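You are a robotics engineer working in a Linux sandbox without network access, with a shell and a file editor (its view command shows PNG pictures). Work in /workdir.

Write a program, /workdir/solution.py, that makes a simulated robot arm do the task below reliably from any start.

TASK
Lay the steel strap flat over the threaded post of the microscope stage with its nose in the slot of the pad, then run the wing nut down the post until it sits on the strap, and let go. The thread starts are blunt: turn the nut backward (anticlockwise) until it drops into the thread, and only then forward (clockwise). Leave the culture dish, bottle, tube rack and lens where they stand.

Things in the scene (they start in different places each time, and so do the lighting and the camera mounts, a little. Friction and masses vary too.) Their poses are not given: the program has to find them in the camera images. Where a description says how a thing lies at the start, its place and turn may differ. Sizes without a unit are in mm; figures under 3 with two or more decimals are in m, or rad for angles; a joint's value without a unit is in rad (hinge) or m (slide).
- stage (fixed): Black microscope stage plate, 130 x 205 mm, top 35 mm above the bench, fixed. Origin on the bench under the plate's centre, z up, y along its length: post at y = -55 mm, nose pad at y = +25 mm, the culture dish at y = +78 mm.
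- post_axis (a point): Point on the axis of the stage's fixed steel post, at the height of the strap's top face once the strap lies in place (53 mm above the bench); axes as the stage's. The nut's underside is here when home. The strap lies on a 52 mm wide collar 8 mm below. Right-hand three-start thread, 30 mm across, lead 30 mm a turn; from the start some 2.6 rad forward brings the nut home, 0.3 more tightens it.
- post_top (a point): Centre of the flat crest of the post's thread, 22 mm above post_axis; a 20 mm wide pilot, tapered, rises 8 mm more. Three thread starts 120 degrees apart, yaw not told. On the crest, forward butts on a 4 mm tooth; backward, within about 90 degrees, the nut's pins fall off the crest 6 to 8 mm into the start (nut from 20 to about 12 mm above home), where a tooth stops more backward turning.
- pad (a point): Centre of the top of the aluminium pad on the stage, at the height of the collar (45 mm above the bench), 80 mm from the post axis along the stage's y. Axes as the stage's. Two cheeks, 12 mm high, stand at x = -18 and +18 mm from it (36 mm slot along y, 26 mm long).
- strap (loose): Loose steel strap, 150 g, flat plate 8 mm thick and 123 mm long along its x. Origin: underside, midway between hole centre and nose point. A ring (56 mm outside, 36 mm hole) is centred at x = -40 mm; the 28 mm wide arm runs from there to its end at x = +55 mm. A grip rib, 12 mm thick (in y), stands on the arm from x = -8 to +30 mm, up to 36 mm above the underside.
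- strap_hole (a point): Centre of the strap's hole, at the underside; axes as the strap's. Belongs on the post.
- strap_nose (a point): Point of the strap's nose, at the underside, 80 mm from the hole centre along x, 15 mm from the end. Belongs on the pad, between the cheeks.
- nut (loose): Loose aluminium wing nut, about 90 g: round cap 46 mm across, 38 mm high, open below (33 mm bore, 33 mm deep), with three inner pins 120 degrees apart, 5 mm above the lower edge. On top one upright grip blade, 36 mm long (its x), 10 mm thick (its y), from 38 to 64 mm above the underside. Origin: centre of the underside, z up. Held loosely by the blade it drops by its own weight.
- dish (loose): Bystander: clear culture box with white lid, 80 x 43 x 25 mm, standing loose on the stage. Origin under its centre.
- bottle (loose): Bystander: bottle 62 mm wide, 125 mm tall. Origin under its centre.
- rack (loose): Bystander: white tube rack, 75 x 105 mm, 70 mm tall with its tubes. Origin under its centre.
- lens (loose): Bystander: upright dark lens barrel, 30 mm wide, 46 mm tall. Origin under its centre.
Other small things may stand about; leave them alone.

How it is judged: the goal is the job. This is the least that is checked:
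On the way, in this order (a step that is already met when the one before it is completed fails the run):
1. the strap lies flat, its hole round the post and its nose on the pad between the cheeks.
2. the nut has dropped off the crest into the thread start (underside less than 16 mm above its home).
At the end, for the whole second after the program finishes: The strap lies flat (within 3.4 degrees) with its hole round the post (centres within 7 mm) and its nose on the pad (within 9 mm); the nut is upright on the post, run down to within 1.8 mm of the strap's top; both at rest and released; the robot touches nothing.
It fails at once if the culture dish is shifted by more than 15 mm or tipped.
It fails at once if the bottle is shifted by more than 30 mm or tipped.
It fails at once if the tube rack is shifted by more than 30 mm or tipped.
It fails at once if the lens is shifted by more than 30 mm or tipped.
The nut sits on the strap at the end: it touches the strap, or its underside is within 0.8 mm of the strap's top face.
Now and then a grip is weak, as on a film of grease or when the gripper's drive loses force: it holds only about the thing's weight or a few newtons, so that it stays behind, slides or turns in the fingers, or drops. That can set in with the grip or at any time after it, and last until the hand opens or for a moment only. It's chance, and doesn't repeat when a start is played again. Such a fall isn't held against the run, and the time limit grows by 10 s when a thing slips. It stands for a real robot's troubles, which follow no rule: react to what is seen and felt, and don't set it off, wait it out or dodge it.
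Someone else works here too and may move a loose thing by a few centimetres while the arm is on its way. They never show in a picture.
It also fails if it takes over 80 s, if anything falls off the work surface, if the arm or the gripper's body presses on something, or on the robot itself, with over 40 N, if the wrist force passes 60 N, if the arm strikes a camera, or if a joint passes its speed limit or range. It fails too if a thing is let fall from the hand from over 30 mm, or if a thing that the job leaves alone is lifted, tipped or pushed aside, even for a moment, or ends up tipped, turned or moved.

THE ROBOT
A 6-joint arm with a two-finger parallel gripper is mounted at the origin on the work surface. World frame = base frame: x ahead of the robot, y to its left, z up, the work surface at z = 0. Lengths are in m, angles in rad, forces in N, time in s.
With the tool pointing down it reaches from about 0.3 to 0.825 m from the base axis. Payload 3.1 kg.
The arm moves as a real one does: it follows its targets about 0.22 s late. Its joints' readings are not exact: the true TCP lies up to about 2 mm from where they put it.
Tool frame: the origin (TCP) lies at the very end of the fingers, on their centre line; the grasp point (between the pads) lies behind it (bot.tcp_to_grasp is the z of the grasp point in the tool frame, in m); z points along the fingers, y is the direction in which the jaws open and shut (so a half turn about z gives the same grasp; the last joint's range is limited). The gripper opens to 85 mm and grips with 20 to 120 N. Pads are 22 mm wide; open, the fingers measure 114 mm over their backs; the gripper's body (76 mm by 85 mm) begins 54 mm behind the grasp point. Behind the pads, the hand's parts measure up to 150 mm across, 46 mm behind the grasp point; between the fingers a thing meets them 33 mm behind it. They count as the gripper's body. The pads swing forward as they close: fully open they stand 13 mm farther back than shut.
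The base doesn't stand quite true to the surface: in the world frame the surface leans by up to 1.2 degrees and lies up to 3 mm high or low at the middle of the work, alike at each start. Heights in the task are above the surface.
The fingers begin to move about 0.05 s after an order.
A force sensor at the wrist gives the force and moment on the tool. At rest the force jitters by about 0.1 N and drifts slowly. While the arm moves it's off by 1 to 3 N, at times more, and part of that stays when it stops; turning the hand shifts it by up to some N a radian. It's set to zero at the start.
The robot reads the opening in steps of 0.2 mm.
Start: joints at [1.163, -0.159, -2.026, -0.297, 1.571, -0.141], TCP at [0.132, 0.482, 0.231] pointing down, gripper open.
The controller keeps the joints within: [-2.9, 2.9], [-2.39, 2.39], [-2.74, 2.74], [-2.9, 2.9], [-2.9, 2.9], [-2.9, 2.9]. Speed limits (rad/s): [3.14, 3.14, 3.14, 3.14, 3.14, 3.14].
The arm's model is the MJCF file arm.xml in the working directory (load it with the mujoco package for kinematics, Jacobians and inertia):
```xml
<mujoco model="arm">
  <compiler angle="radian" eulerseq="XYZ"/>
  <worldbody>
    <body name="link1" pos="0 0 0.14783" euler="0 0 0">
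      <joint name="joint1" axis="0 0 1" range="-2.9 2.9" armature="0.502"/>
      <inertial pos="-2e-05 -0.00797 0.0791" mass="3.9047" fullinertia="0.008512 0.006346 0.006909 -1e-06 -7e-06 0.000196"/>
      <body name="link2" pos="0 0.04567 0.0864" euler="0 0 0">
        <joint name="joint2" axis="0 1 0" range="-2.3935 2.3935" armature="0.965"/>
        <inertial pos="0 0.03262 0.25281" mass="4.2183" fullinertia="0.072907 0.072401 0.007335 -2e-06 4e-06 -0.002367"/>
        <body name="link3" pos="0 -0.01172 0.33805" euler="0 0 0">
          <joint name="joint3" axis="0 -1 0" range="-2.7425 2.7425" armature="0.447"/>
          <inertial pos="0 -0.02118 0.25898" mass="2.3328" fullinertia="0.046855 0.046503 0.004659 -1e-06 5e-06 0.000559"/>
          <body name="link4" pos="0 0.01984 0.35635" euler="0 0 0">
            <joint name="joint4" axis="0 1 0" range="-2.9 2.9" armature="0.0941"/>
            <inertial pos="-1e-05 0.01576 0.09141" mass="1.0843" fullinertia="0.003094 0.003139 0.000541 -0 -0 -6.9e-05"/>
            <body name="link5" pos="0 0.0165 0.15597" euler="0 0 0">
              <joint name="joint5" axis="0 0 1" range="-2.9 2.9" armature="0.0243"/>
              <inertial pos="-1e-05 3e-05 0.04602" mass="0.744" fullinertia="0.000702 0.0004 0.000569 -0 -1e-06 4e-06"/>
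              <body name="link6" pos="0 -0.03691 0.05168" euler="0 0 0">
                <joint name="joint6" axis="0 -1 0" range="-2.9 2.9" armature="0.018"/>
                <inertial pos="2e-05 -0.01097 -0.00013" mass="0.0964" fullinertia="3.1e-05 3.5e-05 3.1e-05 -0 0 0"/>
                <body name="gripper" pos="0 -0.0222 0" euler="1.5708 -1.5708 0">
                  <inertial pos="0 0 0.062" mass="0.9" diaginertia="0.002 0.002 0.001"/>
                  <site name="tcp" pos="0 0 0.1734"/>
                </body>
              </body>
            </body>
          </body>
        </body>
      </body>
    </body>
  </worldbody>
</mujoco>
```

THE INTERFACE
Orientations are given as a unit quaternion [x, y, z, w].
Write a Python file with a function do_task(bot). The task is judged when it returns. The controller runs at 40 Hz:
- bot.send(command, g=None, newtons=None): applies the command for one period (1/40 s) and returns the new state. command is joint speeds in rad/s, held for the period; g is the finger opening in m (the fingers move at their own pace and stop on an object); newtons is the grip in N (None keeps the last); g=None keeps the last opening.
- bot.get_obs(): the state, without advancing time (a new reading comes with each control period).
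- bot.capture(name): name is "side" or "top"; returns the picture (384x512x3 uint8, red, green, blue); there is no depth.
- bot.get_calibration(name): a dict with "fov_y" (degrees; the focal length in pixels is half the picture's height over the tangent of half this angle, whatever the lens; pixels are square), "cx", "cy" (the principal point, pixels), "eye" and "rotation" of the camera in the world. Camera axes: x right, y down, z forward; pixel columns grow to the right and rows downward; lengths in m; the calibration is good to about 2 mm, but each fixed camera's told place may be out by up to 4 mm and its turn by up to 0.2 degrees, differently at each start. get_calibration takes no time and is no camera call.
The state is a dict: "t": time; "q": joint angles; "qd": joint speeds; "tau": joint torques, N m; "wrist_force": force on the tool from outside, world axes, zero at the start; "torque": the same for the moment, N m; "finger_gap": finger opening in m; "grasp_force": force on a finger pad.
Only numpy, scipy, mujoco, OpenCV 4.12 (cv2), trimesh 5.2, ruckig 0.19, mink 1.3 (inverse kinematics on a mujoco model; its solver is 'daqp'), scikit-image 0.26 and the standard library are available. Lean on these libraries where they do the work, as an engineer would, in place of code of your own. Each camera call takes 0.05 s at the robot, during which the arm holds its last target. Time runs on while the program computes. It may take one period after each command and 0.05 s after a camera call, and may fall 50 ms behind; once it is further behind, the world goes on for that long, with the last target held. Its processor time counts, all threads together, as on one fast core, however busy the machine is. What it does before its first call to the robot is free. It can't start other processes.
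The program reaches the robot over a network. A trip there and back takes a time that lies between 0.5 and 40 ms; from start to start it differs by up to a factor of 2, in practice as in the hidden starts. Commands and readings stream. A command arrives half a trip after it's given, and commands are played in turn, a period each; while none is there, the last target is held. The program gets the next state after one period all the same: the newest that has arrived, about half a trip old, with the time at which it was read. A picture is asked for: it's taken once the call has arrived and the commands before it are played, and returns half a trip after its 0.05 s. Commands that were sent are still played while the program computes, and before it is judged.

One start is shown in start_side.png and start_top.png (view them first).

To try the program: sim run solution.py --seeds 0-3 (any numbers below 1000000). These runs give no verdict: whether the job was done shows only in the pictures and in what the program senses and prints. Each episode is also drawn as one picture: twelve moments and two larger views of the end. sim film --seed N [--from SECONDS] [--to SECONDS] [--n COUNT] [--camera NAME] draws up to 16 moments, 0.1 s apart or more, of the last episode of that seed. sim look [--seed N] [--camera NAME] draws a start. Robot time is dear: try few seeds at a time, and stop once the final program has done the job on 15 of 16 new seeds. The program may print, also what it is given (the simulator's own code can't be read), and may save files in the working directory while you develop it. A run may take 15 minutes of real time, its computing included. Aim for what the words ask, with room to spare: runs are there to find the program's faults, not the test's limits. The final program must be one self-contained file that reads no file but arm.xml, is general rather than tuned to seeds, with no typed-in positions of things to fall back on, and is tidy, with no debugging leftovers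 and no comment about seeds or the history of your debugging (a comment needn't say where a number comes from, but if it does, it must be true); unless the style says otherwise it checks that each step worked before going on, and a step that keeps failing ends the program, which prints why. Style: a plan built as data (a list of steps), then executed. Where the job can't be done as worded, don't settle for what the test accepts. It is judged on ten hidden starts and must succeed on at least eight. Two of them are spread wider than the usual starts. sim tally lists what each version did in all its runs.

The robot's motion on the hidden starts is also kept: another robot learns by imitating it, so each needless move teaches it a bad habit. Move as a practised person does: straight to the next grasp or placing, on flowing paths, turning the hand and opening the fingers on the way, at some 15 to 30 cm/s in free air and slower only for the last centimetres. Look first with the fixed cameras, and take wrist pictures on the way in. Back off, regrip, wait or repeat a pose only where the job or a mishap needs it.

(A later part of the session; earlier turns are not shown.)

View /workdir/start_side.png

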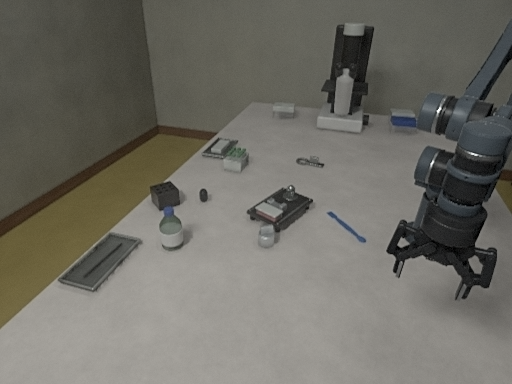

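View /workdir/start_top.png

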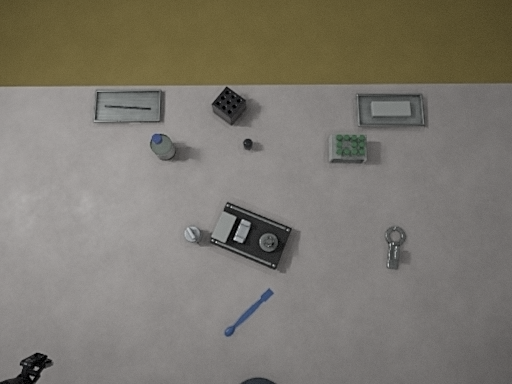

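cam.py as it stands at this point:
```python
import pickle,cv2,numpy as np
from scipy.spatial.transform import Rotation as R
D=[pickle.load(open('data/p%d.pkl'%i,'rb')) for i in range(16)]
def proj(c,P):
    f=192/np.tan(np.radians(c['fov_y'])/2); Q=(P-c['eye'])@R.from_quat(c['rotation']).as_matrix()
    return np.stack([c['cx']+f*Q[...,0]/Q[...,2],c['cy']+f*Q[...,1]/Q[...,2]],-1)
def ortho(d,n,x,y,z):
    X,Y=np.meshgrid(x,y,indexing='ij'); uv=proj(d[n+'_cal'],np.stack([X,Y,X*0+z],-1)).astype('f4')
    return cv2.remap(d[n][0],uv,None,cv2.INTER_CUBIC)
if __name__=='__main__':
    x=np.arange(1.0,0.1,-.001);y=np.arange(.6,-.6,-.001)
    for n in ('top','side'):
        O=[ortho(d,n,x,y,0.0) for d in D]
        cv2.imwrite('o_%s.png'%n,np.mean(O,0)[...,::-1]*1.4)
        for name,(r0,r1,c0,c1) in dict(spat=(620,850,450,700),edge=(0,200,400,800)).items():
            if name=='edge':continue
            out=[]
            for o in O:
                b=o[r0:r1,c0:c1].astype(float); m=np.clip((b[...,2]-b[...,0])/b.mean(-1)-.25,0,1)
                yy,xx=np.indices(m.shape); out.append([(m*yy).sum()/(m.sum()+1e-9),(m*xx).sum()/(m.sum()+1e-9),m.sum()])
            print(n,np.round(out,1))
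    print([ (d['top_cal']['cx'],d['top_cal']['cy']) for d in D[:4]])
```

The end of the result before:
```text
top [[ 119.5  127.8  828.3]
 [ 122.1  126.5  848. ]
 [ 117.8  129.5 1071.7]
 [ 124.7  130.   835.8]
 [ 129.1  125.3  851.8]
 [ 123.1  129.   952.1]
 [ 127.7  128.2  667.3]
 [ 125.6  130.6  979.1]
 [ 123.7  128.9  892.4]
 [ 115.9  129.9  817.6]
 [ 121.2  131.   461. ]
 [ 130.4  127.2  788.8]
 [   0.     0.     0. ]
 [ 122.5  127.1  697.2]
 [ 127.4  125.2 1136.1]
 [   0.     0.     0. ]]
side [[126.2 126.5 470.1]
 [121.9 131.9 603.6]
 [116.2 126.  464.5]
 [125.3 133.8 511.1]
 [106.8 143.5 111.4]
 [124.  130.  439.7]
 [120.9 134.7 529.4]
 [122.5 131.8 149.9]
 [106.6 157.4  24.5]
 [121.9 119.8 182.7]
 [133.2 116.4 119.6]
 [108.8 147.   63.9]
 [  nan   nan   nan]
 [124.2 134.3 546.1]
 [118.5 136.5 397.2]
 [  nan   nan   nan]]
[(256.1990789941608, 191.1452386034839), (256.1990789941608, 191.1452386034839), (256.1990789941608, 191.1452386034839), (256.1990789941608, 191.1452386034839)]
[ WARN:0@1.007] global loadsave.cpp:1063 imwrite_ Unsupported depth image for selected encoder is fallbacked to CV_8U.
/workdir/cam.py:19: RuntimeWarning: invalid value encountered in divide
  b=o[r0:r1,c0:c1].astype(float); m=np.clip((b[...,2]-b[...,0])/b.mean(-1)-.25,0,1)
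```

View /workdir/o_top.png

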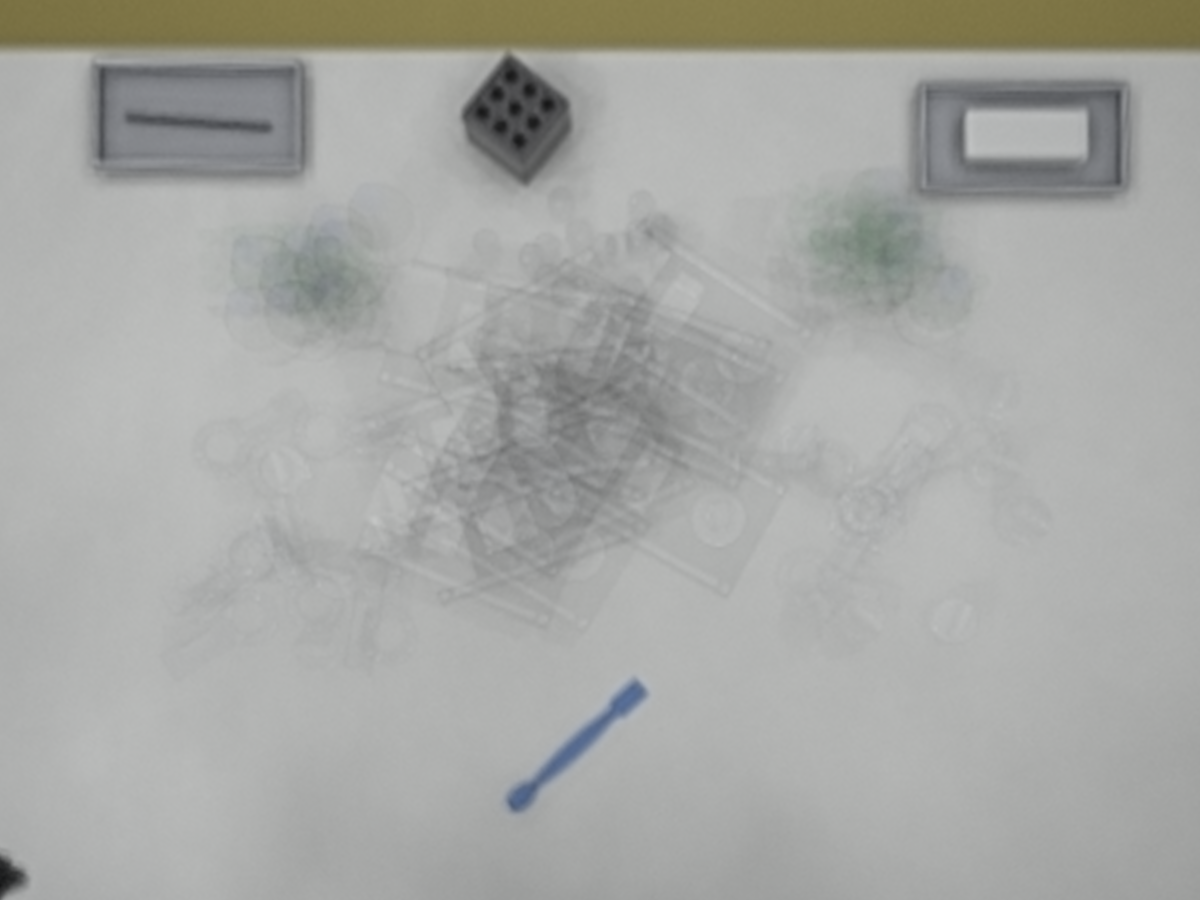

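```bash
cd /workdir; cat > err.py <<'E'
from cam import *
x=np.arange(1.0,0.1,-.001);y=np.arange(.6,-.6,-.001)
from skimage.registration import phase_cross_correlation as pc
for n in('top','side'):
  O=[cv2.cvtColor(ortho(d,n,x,y,0.0),cv2.COLOR_RGB2GRAY).astype('f4') for d in D]
  G=[np.minimum(np.hypot(cv2.Sobel(o,5,1,0),cv2.Sobel(o,5,0,1))/o.mean(),.3) for o in O]
  M=np.mean(G,0);res=[]
  for r0,r1,c0,c1 in[(55,185,80,320),(70,205,900,1140),(670,820,495,660)]:
    out=[]
    for g in G:
        s=cv2.matchTemplate(g[r0-12:r1+12,c0-12:c1+12],M[r0:r1,c0:c1],cv2.TM_CCOEFF_NORMED)
        s=cv2.resize(s,None,fx=5,fy=5,interpolation=cv2.INTER_CUBIC);i,j=np.unravel_index(s.argmax(),s.shape);out.append([(i-62)/5,(j-62)/5])
    res.append(out)
  print(n);print(np.hstack(res))
E
python err.py
```

```text
top
[[-5.  -0.4 -3.6 -0.4 -3.6 -1.8]
 [ 3.6 -6.6  3.8 -8.6  2.6 -6.6]
 [-5.2  0.4 -6.2  0.4 -4.6 -0.6]
 [ 0.2  2.8 -1.2  3.2  0.4  1.4]
 [ 3.4  2.4  3.4  0.8  1.6  0.6]
 [ 0.2  0.4  2.4  0.   0.  -0.2]
 [ 0.4  0.2 -0.2  0.6  1.6  2.4]
 [ 4.2  0.4  0.   0.4  1.6  1.8]
 [-0.2  0.  -0.4  1.6  0.2  0.2]
 [-5.6  0.2 -4.4 -0.6 -5.4 -1.6]
 [-0.4  0.4  0.4  0.4 -0.2  0. ]
 [ 6.   0.   1.4 -0.2  4.4  1.4]
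 [-0.2 -5.6  0.4 -1.4  9.4  6.4]
 [-2.4 -0.4 -3.6 -0.2 -1.6 -1.4]
 [ 5.4 -5.6  0.4 -2.4  2.4 -2.4]
 [ 2.8 -4.4  0.2 -3.4  0.   0. ]]
side
[[  5.   -0.8   5.6  -7.6   0.8  -2.4]
 [  0.2   0.2   1.6  -0.6   0.4  -0.4]
 [ -5.2  -2.4  -7.6  -3.6  -6.4  -5.6]
 [ -1.8   4.4  -4.4  12.4   1.4   3.6]
 [  0.6  -0.6   1.6  -8.8  -1.2  -3.6]
 [ -2.8   2.6  -0.4   0.4  -0.2   0.4]
 [ -4.2   2.6  -1.6   5.6   0.6   0.6]
 [ -0.4  -0.2  -4.6   4.2  -0.6   0.4]
 [  0.2   6.2   0.6   9.6   1.8   7.6]
 [  1.4  -6.8   2.2 -12.4  -2.4 -10.4]
 [  0.   -2.8   3.6  -9.8   0.6  -4.8]
 [ -5.2   2.4  -4.6   2.2  -3.2   3.6]
 [ -3.6  -2.6  -4.4   0.4  -0.2  -0.4]
 [  0.2   0.4   0.4   0.4   1.6   2.6]
 [ -0.2   0.   -2.4   3.4  -0.4   0.6]
 [  5.6  -2.4   4.6  -2.2   7.8   1.2]]
```

```bash
cd /workdir; cat > m1.py <<'E'
import numpy as np, mujoco, mink, pickle
from scipy.spatial.transform import Rotation as R
M=mujoco.MjModel.from_xml_path('arm.xml'); DT=.025
def do_task(bot):
    cfg=mink.Configuration(M); task=mink.FrameTask('tcp','site',1.,1.)
    o=bot.get_obs(); cfg.update(o['q']); d=mujoco.MjData(M)
    def fk(q):
        d.qpos[:]=q; mujoco.mj_kinematics(M,d); return d.site_xpos[0].copy(),d.site_xmat[0].reshape(3,3).copy()
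    p,Rm=fk(o['q']); print(p,Rm); x=np.r_[p,np.arctan2(Rm[1,0],Rm[0,0])]
    log=[];pics=[];S={'o':o,'x':x}
    def step(x,g=None):
        q0=cfg.q.copy()
        task.set_target(mink.SE3.from_rotation_and_translation(mink.SO3.from_matrix(R.from_euler('xz',[np.pi,x[3]]).as_matrix()),x[:3]))
        for _ in range(2): cfg.integrate_inplace(mink.solve_ik(cfg,[task],1.,'daqp',damping=1e-9,limits=[]),1.)
        o=bot.send(np.clip((cfg.q-q0)/DT,-2,2),g,20 if g is not None else None); S['o']=o;S['x']=x.copy()
        log.append(dict(o,x=x.copy(),qt=cfg.q.copy(),p=fk(o['q'])[0])); return o
    def move(t,g=None,v=.2):
        a=S['x'].copy();t=np.array(t);n=int(max(np.linalg.norm((t-a)[:3])/v,abs(t[3]-a[3])/1.,.5)/DT)
        for i in range(1,n+1):
            s=i/n;step(a+(t-a)*s**3*(10-15*s+6*s*s),g)
    def hold(n,g=None):
        for _ in range(n):step(S['x'],g)
    def snap(): pics.append(dict(top=bot.capture('top'),side=bot.capture('side'),obs=bot.get_obs()))
    yaw=x[3]
    for k,(px,py) in enumerate([(.6,.42),(.36,.3),(.47,.05),(.33,-.3),(.62,-.43)]):
        yw=yaw+np.arctan2(py,px)-1.3+(.8 if k%2 else -.8)
        move([px,py,.09,yw],0.0);move([px,py,.014,yw]);hold(16);snap()
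        f0=S['o']['wrist_force'][2];xx=S['x'].copy()
        while S['o']['wrist_force'][2]-f0<3 and xx[2]>-.02:
            xx[2]-=.008*DT;step(xx)
        print('touch',log[-1]['p'],xx[2],S['o']['t']);hold(16);print(' rest',log[-1]['p'],S['o']['wrist_force'],S['o']['torque'])
        move([px,py,.09,yw])
    hold(10);hold(30,.085);snap();hold(20,.04);snap()
    pickle.dump(dict(log=log,pics=pics,top_cal=bot.get_calibration('top'),side_cal=bot.get_calibration('side')),open('m1.pkl','wb'))
E
sim run m1.py --seeds 0; python -c "import matplotlib"
```

```text
seed 0: ran (35.56 s, 0.06 s of it while the program computed)
  peaks (forces smoothed over 0.04 s; joint_speed as a share of its limit): {'wrist_N': 50.98, 'joint_speed': 0.58}
  printed:
    [0.12860628 0.4791534  0.22607657] [[ 0.26137186  0.965207   -0.00775913]
     [ 0.96514082 -0.26145123 -0.01210188]
     [-0.01370945 -0.00432557 -0.99989666]]
    touch [6.05048066e-01 4.21033883e-01 2.49020847e-04] -0.006600000000000009 6.1
     rest [6.05532196e-01 4.21334265e-01 1.68984135e-04] [-4.97830334 -7.89686171 10.66169108] [-1.13487897  1.37959991 -0.02605345]
    touch [0.36565159 0.30159166 0.00153485] -0.004600000000000012 12.0833
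     rest [0.36593002 0.30171881 0.00132753] [-23.6830902  -16.49247209  36.07193112] [-3.26299023  4.60541639  0.01383361]
    touch [4.75516583e-01 4.81157248e-02 2.34934405e-04] -0.00580000000000001 18.7167
     rest [4.75772131e-01 4.82142617e-02 2.15133353e-05] [-25.85915131  -6.56320207  34.62885829] [-0.60735458  5.4109988  -0.06320844]
    touch [ 0.33238937 -0.30536543  0.00066594] -0.005400000000000011 25.0
     rest [ 0.33255401 -0.30558491  0.00043904] [-20.18502559  19.13583271  39.64650216] [ 4.12225239  4.35560992 -0.05830013]
    touch [ 0.6225911  -0.43469555 -0.00144167] -0.00880000000000001 31.4083
     rest [ 0.62293874 -0.43491845 -0.00151548] [-9.91945015  2.67237778 14.03998711] [ 1.35812412  2.00112377 -0.06579217]
seed 0 drawn, picture: /workdir/pics/film_17_0.png
1 run
Traceback (most recent call last):
  File "<string>", line 1, in <module>
    import matplotlib
ModuleNotFoundError: No module named 'matplotlib'
```

```bash
cd /workdir; cat > plot.py <<'E'
import cv2,numpy as np
def plot(t,panels,name='plot.png',W=1500,H=190):
    out=[]
    cols=[(0,0,220),(0,150,0),(220,0,0),(0,0,0),(200,0,200),(0,160,200)]
    for title,Y in panels:
        Y=np.asarray(Y,float).reshape(len(t),-1);im=np.full((H,W,3),255,'u1');lo,hi=np.nanmin(Y),np.nanmax(Y)+1e-9
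        X=60+(t-t[0])/(t[-1]-t[0])*(W-70)
        for v in np.linspace(lo,hi,5):
            y=int(H-15-(v-lo)/(hi-lo)*(H-30));cv2.line(im,(60,y),(W,y),(225,)*3);cv2.putText(im,'%.3g'%v,(0,y+4),0,.38,(0,0,0))
        st=1 if t[-1]-t[0]>6 else .25
        for s in np.arange(np.ceil(t[0]),t[-1],st):
            x=int(60+(s-t[0])/(t[-1]-t[0])*(W-70));cv2.line(im,(x,0),(x,H),(225,)*3);cv2.putText(im,'%g'%s,(x,H-2),0,.35,(0,0,0))
        for k in range(Y.shape[1]):
            cv2.polylines(im,[np.c_[X,H-15-(Y[:,k]-lo)/(hi-lo)*(H-30)].astype('i4')],False,cols[k],1,cv2.LINE_AA)
        cv2.putText(im,title,(70,12),0,.5,(0,0,0));out.append(im)
    cv2.imwrite(name,np.vstack(out))
E
cat > a1.py <<'E'
import pickle,numpy as np,cv2
from plot import plot
d=pickle.load(open('m1.pkl','rb'));L=d['log'];g=lambda k:np.array([l[k] for l in L]);t=g('t')
plot(t,[('x',g('x')[:,:3]),('p-x',np.clip(g('p')-g('x')[:,:3],-.012,.012)),('q-qt',np.clip(g('q')-g('qt'),-.03,.03)),('F',np.clip(g('wrist_force'),-5,5)),('T',np.clip(g('torque'),-.4,.4)),('gap',g('finger_gap')),('gf',g('grasp_force'))])
np.set_printoptions(precision=3,suppress=True,linewidth=160)
for l in L:
    if 11.3<l['t']<12.6: print('%.3f'%l['t'],l['x'][2]*1e3,l['p']*1e3,l['wrist_force'],l['torque'])
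for n in('top','side'):cv2.imwrite('m_%s.png'%n,np.vstack([np.hstack([p[n][...,::-1] for p in d['pics'][i*3:i*3+3]]) for i in range(2)]))
E
python a1.py
```

View /workdir/plot.png

View /workdir/m_top.png

View /workdir/m_side.png

```text
11.308 1.5999999999999885 [365.573 301.557   7.657] [-0.771 -0.    -0.07 ] [-0.005  0.035  0.001]
11.333 1.3999999999999886 [365.581 301.565   7.464] [-0.82   0.034 -0.01 ] [-0.021  0.043 -0.002]
11.358 1.1999999999999884 [365.582 301.554   7.257] [-0.821  0.111  0.02 ] [ 0.001  0.043 -0.011]
11.383 0.9999999999999883 [365.577 301.559   7.056] [-0.852 -0.034  0.001] [-0.01   0.03  -0.003]
11.408 0.7999999999999883 [365.576 301.556   6.848] [-0.461 -0.238 -0.058] [-0.006  0.04  -0.002]
11.433 0.5999999999999883 [365.583 301.561   6.654] [-0.545  0.335 -0.059] [-0.003  0.041  0.01 ]
11.458 0.39999999999998836 [365.58  301.565   6.448] [-0.286 -0.032  0.055] [-0.015  0.045  0.002]
11.483 0.19999999999998835 [365.581 301.568   6.254] [-0.653  0.224 -0.234] [-0.025  0.039  0.001]
11.508 -1.1655173354219173e-14 [365.589 301.572   6.058] [-0.542  0.118 -0.224] [-0.004  0.028  0.001]
11.533 -0.20000000000001167 [365.579 301.567   5.842] [-0.771 -0.016  0.317] [-0.003  0.046  0.004]
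11.558 -0.4000000000000117 [365.591 301.563   5.646] [-0.694 -0.015  0.259] [-0.005  0.05   0.008]
11.583 -0.6000000000000116 [365.584 301.563   5.44 ] [-0.553  0.092 -0.053] [0.004 0.036 0.008]
11.608 -0.8000000000000116 [365.594 301.565   5.246] [-0.779  0.033  0.076] [-0.018  0.023  0.001]
11.633 -1.0000000000000118 [365.591 301.564   5.042] [-0.754 -0.05   0.51 ] [0.003 0.049 0.009]
11.658 -1.2000000000000117 [365.585 301.568   4.838] [-0.535 -0.016  0.384] [-0.013  0.025 -0.012]
11.683 -1.400000000000012 [365.592 301.56    4.635] [-0.449  0.139  0.43 ] [-0.004  0.032 -0.002]
11.708 -1.600000000000012 [365.596 301.568   4.44 ] [-0.608  0.128  0.334] [-0.007  0.036 -0.005]
11.733 -1.800000000000012 [365.594 301.573   4.238] [-0.186  0.052  0.107] [-0.014  0.024  0.006]
11.758 -2.000000000000012 [365.586 301.571   4.031] [-0.523  0.11   0.218] [-0.012  0.026 -0.007]
11.783 -2.200000000000012 [365.593 301.562   3.826] [-0.141 -0.009  0.144] [-0.018  0.026 -0.002]
11.808 -2.4000000000000123 [365.588 301.561   3.624] [-0.534  0.103  0.114] [-0.012  0.023 -0.001]
11.833 -2.6000000000000125 [365.58  301.565   3.415] [-0.588  0.06  -0.012] [-0.019  0.019 -0.006]
11.858 -2.8000000000000127 [365.59  301.568   3.222] [-0.524  0.254  0.39 ] [-0.013  0.034  0.005]
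11.883 -3.0000000000000124 [365.595 301.566   3.021] [-0.625 -0.029 -0.047] [-0.005  0.023 -0.007]
11.908 -3.2000000000000126 [365.586 301.56    2.814] [-0.422 -0.009  0.369] [ 0.008  0.024 -0.009]
11.933 -3.400000000000013 [365.577 301.559   2.601] [-0.13  -0.015  0.128] [-0.01   0.027 -0.005]
11.958 -3.600000000000013 [365.576 301.558   2.397] [-0.12   0.077  0.026] [-0.01   0.007  0.004]
11.983 -3.800000000000013 [365.58  301.56    2.202] [-0.171  0.119  0.193] [-0.005  0.014 -0.007]
12.008 -4.000000000000013 [365.582 301.565   2.005] [-0.35  -0.206 -0.243] [-0.015  0.034  0.002]
12.033 -4.200000000000013 [365.571 301.558   1.792] [-0.369 -0.176 -0.086] [-0.002  0.024  0.02 ]
12.058 -4.400000000000013 [365.563 301.553   1.584] [-0.267  0.253  0.153] [-0.022  0.018  0.009]
12.083 -4.600000000000012 [365.652 301.592   1.535] [-3.298 -1.975  4.819] [-0.418  0.63  -0.001]
12.108 -4.600000000000012 [365.685 301.603   1.48 ] [-5.908 -4.031  9.298] [-0.798  1.138  0.01 ]
12.133 -4.600000000000012 [365.742 301.629   1.464] [-9.052 -6.04  12.776] [-1.207  1.725  0.017]
12.158 -4.600000000000012 [365.804 301.655   1.445] [-12.01   -7.899  17.386] [-1.619  2.334  0.017]
12.183 -4.600000000000012 [365.841 301.683   1.426] [-14.444  -9.937  20.975] [-2.     2.812  0.016]
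12.208 -4.600000000000012 [365.844 301.682   1.401] [-15.951 -10.849  24.025] [-2.133  3.049  0.023]
12.233 -4.600000000000012 [365.865 301.691   1.384] [-17.379 -11.968  26.685] [-2.417  3.397  0.005]
12.258 -4.600000000000012 [365.873 301.697   1.369] [-18.526 -12.81   28.438] [-2.544  3.624  0.021]
12.283 -4.600000000000012 [365.886 301.698   1.357] [-19.839 -13.894  30.2  ] [-2.728  3.865  0.025]
12.308 -4.600000000000012 [365.896 301.706   1.35 ] [-21.031 -14.516  31.891] [-2.874  4.056  0.027]
12.333 -4.600000000000012 [365.909 301.709   1.34 ] [-21.376 -14.804  32.996] [-2.946  4.176  0.018]
12.358 -4.600000000000012 [365.917 301.714   1.341] [-21.99  -15.499  33.313] [-3.039  4.293  0.028]
12.383 -4.600000000000012 [365.927 301.718   1.342] [-22.714 -15.438  34.456] [-3.099  4.419  0.015]
12.408 -4.600000000000012 [365.919 301.718   1.333] [-23.244 -15.928  34.793] [-3.154  4.454  0.027]
12.433 -4.600000000000012 [365.933 301.724   1.339] [-23.496 -16.054  35.367] [-3.198  4.535  0.024]
12.458 -4.600000000000012 [365.932 301.719   1.332] [-23.768 -16.292  35.565] [-3.229  4.574  0.027]
12.483 -4.600000000000012 [365.93  301.719   1.328] [-23.683 -16.492  36.072] [-3.263  4.605  0.014]
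12.508 -4.490441375000012 [365.941 301.724   1.334] [-23.839 -16.396  36.066] [-3.273  4.648  0.023]
12.533 -3.790224000000012 [365.93  301.734   1.323] [-23.902 -16.481  36.303] [-3.283  4.642  0.03 ]
12.558 -2.0825166250000127 [365.936 301.733   1.333] [-24.128 -16.741  36.36 ] [-3.319  4.662  0.024]
12.583 0.8792319999999894 [365.936 301.729   1.327] [-24.046 -16.771  36.496] [-3.307  4.687  0.029]
```

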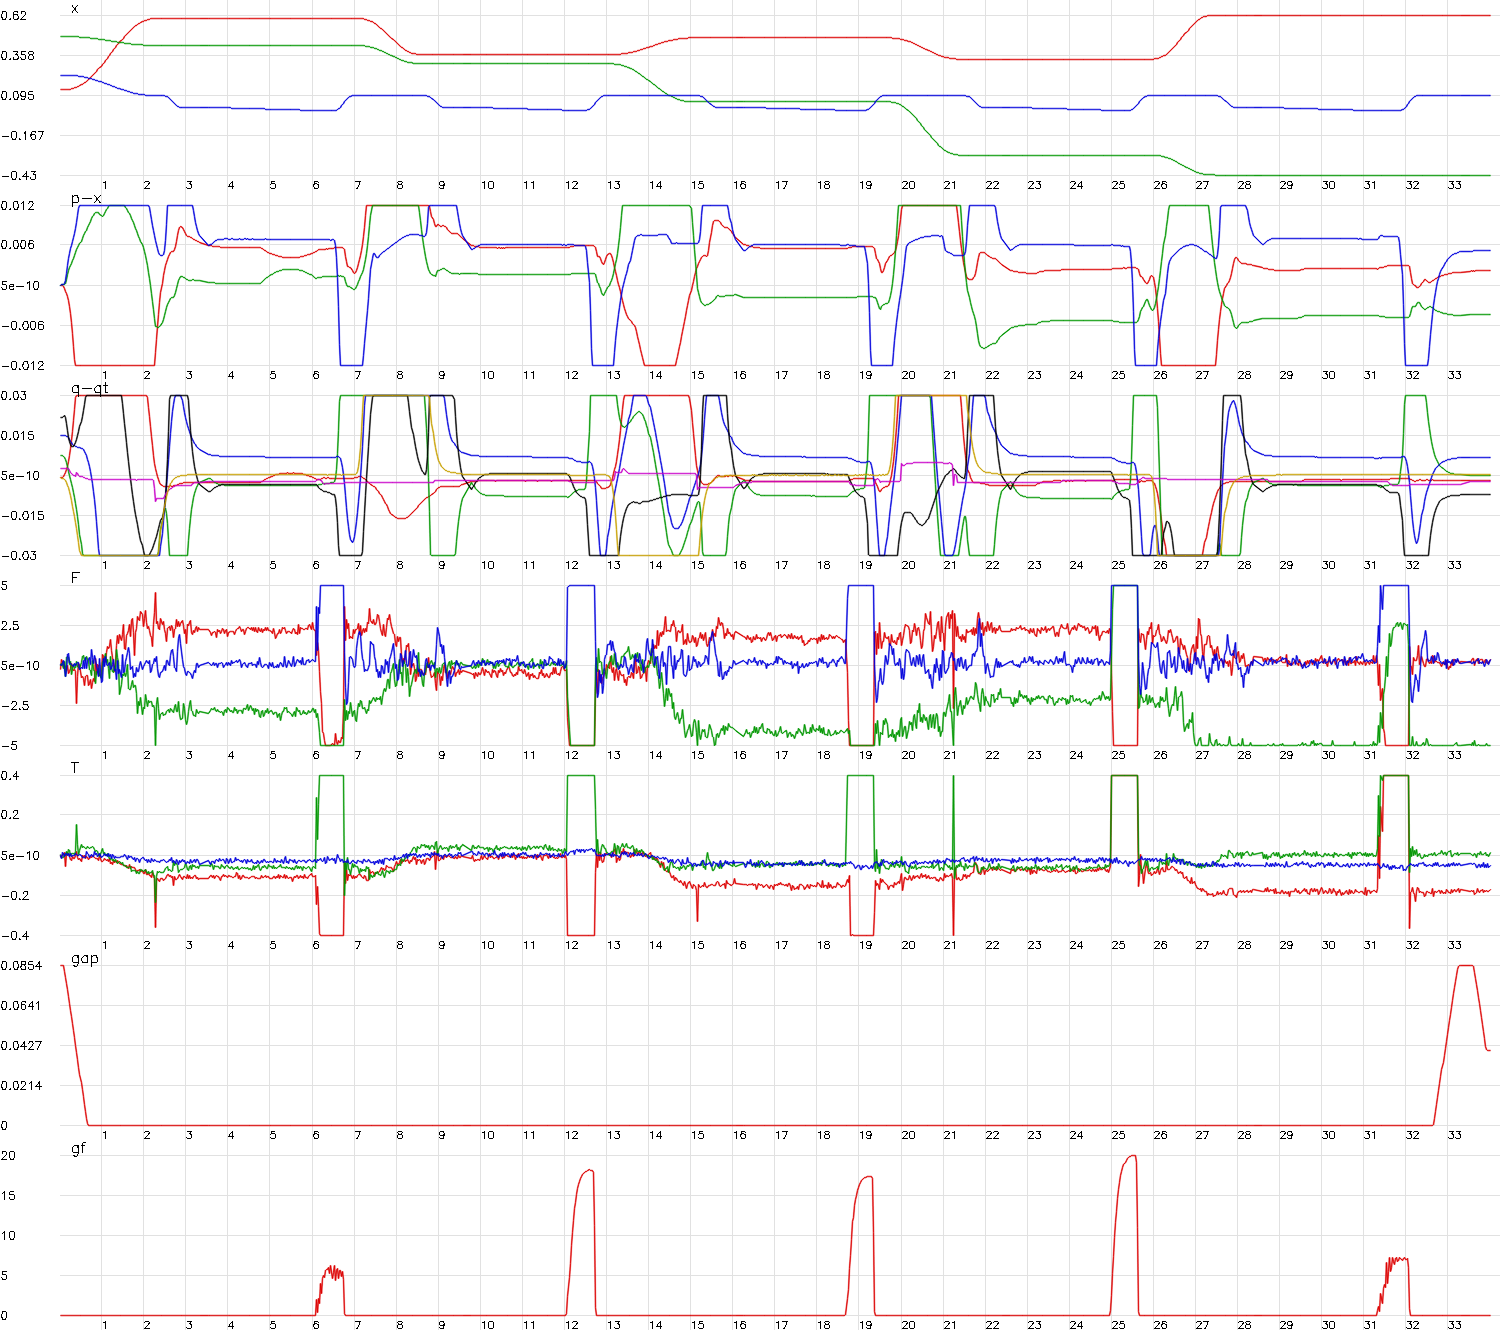

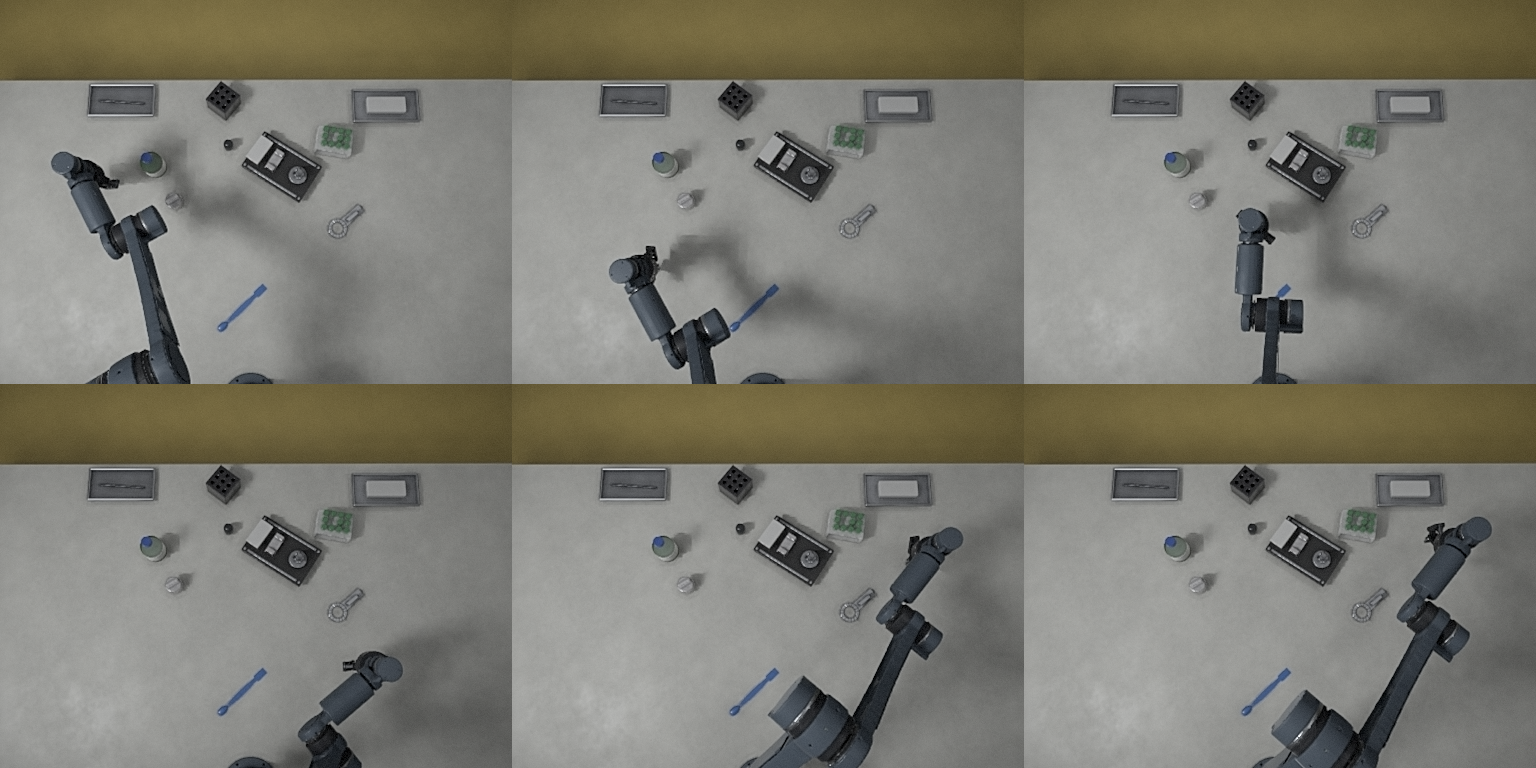

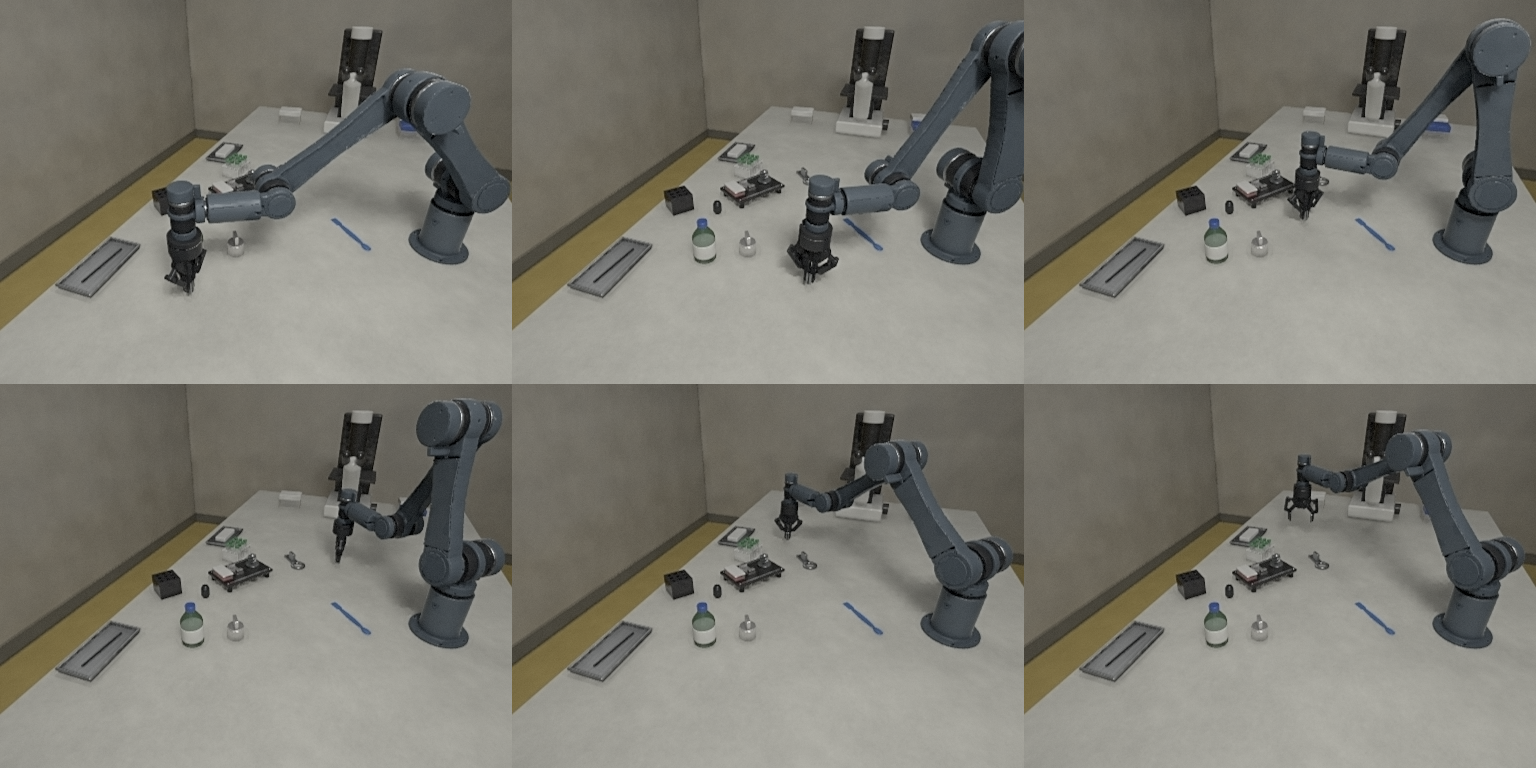

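```bash
cd /workdir; cat > a2.py <<'E'
import pickle,numpy as np,cv2
from plot import plot
from scipy.optimize import least_squares
from scipy.signal import lfilter
d=pickle.load(open('m1.pkl','rb'));L=d['log'];g=lambda k:np.array([l[k] for l in L]);t=g('t');q=g('q');qt=g('qt')
T=np.arange(0,t[-1],.005);free=np.abs(g('wrist_force')[:,2])<2.5
res=[]
for j in range(6):
    u=np.interp(T,t,qt[:,j])
    def model(p):
        y=np.interp(T-p[0],T,u)
        for tau in p[1:3]:
            a=np.exp(-.005/abs(tau));y=lfilter([1-a],[1,-a],y-y[0])+y[0]
        v=np.gradient(y,T)
        return np.interp(t,T,y),np.interp(t,T,v)
    def r(p):
        y,v=model(p);return (y+p[3]-p[4]*np.tanh(v/.005)-q[:,j])[free]
    s=least_squares(r,[.08,.1,.04,0,0]);print(j,s.x.round(4),np.std(s.fun));res.append(q[:,j]-model(s.x)[0])
res=np.array(res).T
plot(t,[('qd',g('qd'))]+[('res%d'%j,res[:,j]) for j in range(6)])
print(q[:8]-qt[:8]); print(q[:8]-q[0])
E
python a2.py
```

View /workdir/plot.png

```text
0 [ 0.1321  0.0636  0.0636 -0.0027  0.0004] 0.0019012417371175603
1 [0.0903 0.0855 0.0855 0.0013 0.002 ] 0.002206798874941792
2 [0.0787 0.0917 0.0917 0.0064 0.0042] 0.0022845770081395505
3 [ 0.0891  0.1238  0.0542 -0.0081  0.0013] 0.00290164118316495
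4 [ 2.36600e-01  3.21000e-01  6.55100e-01 -1.90000e-03  1.16634e+01] 0.0016815021023925045
5 [1.281e-01 1.311e-01 3.000e-04 1.000e-04 1.000e-04] 0.0004677083052574211
[[-1.10128251e-03  7.30222808e-03  1.47172457e-02  2.16095158e-02
   2.36772686e-03 -1.08632949e-03]
 [-1.06212574e-03  7.25585147e-03  1.47484786e-02  2.16378454e-02
   2.35196938e-03 -1.13228736e-03]
 [-8.88457060e-04  7.17763481e-03  1.47496526e-02  2.17294260e-02
   2.36216963e-03 -1.23686711e-03]
 [-5.35675135e-04  7.03625605e-03  1.47978417e-02  2.18898377e-02
   2.34906120e-03 -1.44686569e-03]
 [ 5.40337194e-06  6.58206818e-03  1.47925585e-02  2.22118695e-02
   2.35547639e-03 -1.76423187e-03]
 [ 7.87295205e-04  5.77775246e-03  1.46253410e-02  2.16388457e-02
   2.32721623e-03 -2.23799823e-03]
 [ 1.92012813e-03  4.68569951e-03  1.46086335e-02  1.92906151e-02
   2.36397790e-03 -2.89396215e-03]
 [ 3.30764251e-03  3.05382791e-03  1.43359921e-02  1.65759772e-02
   2.32988714e-03 -3.76719286e-03]]
[[ 0.00000000e+00  0.00000000e+00  0.00000000e+00  0.00000000e+00
   0.00000000e+00  0.00000000e+00]
 [-2.77482483e-05 -2.14025010e-05  2.32433523e-05 -4.63401278e-06
  -1.57574995e-05 -5.70218172e-06]
 [-3.20748839e-05 -3.31320961e-05  3.18328198e-06 -7.74196607e-07
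  -5.55730759e-06 -3.16898367e-06]
 [-1.87845047e-05 -4.75213234e-05  1.10103476e-05 -7.71328687e-06
  -1.86658439e-05 -8.80963726e-06]
 [-2.56366294e-05 -2.96257560e-04 -5.90343286e-05  4.41066124e-05
  -1.22508229e-05  3.82107294e-06]
 [-4.36333153e-05 -7.99552263e-04 -3.19945526e-04 -9.23630082e-04
  -4.05112232e-05  1.21704915e-05]
 [-2.77508685e-06 -1.47856300e-03 -4.62933823e-04 -3.81118137e-03
  -3.74989085e-06  1.50921388e-05]
 [-3.60892236e-05 -2.56936804e-03 -8.97071216e-04 -7.22837868e-03
  -3.78410838e-05  4.27484185e-07]]
```

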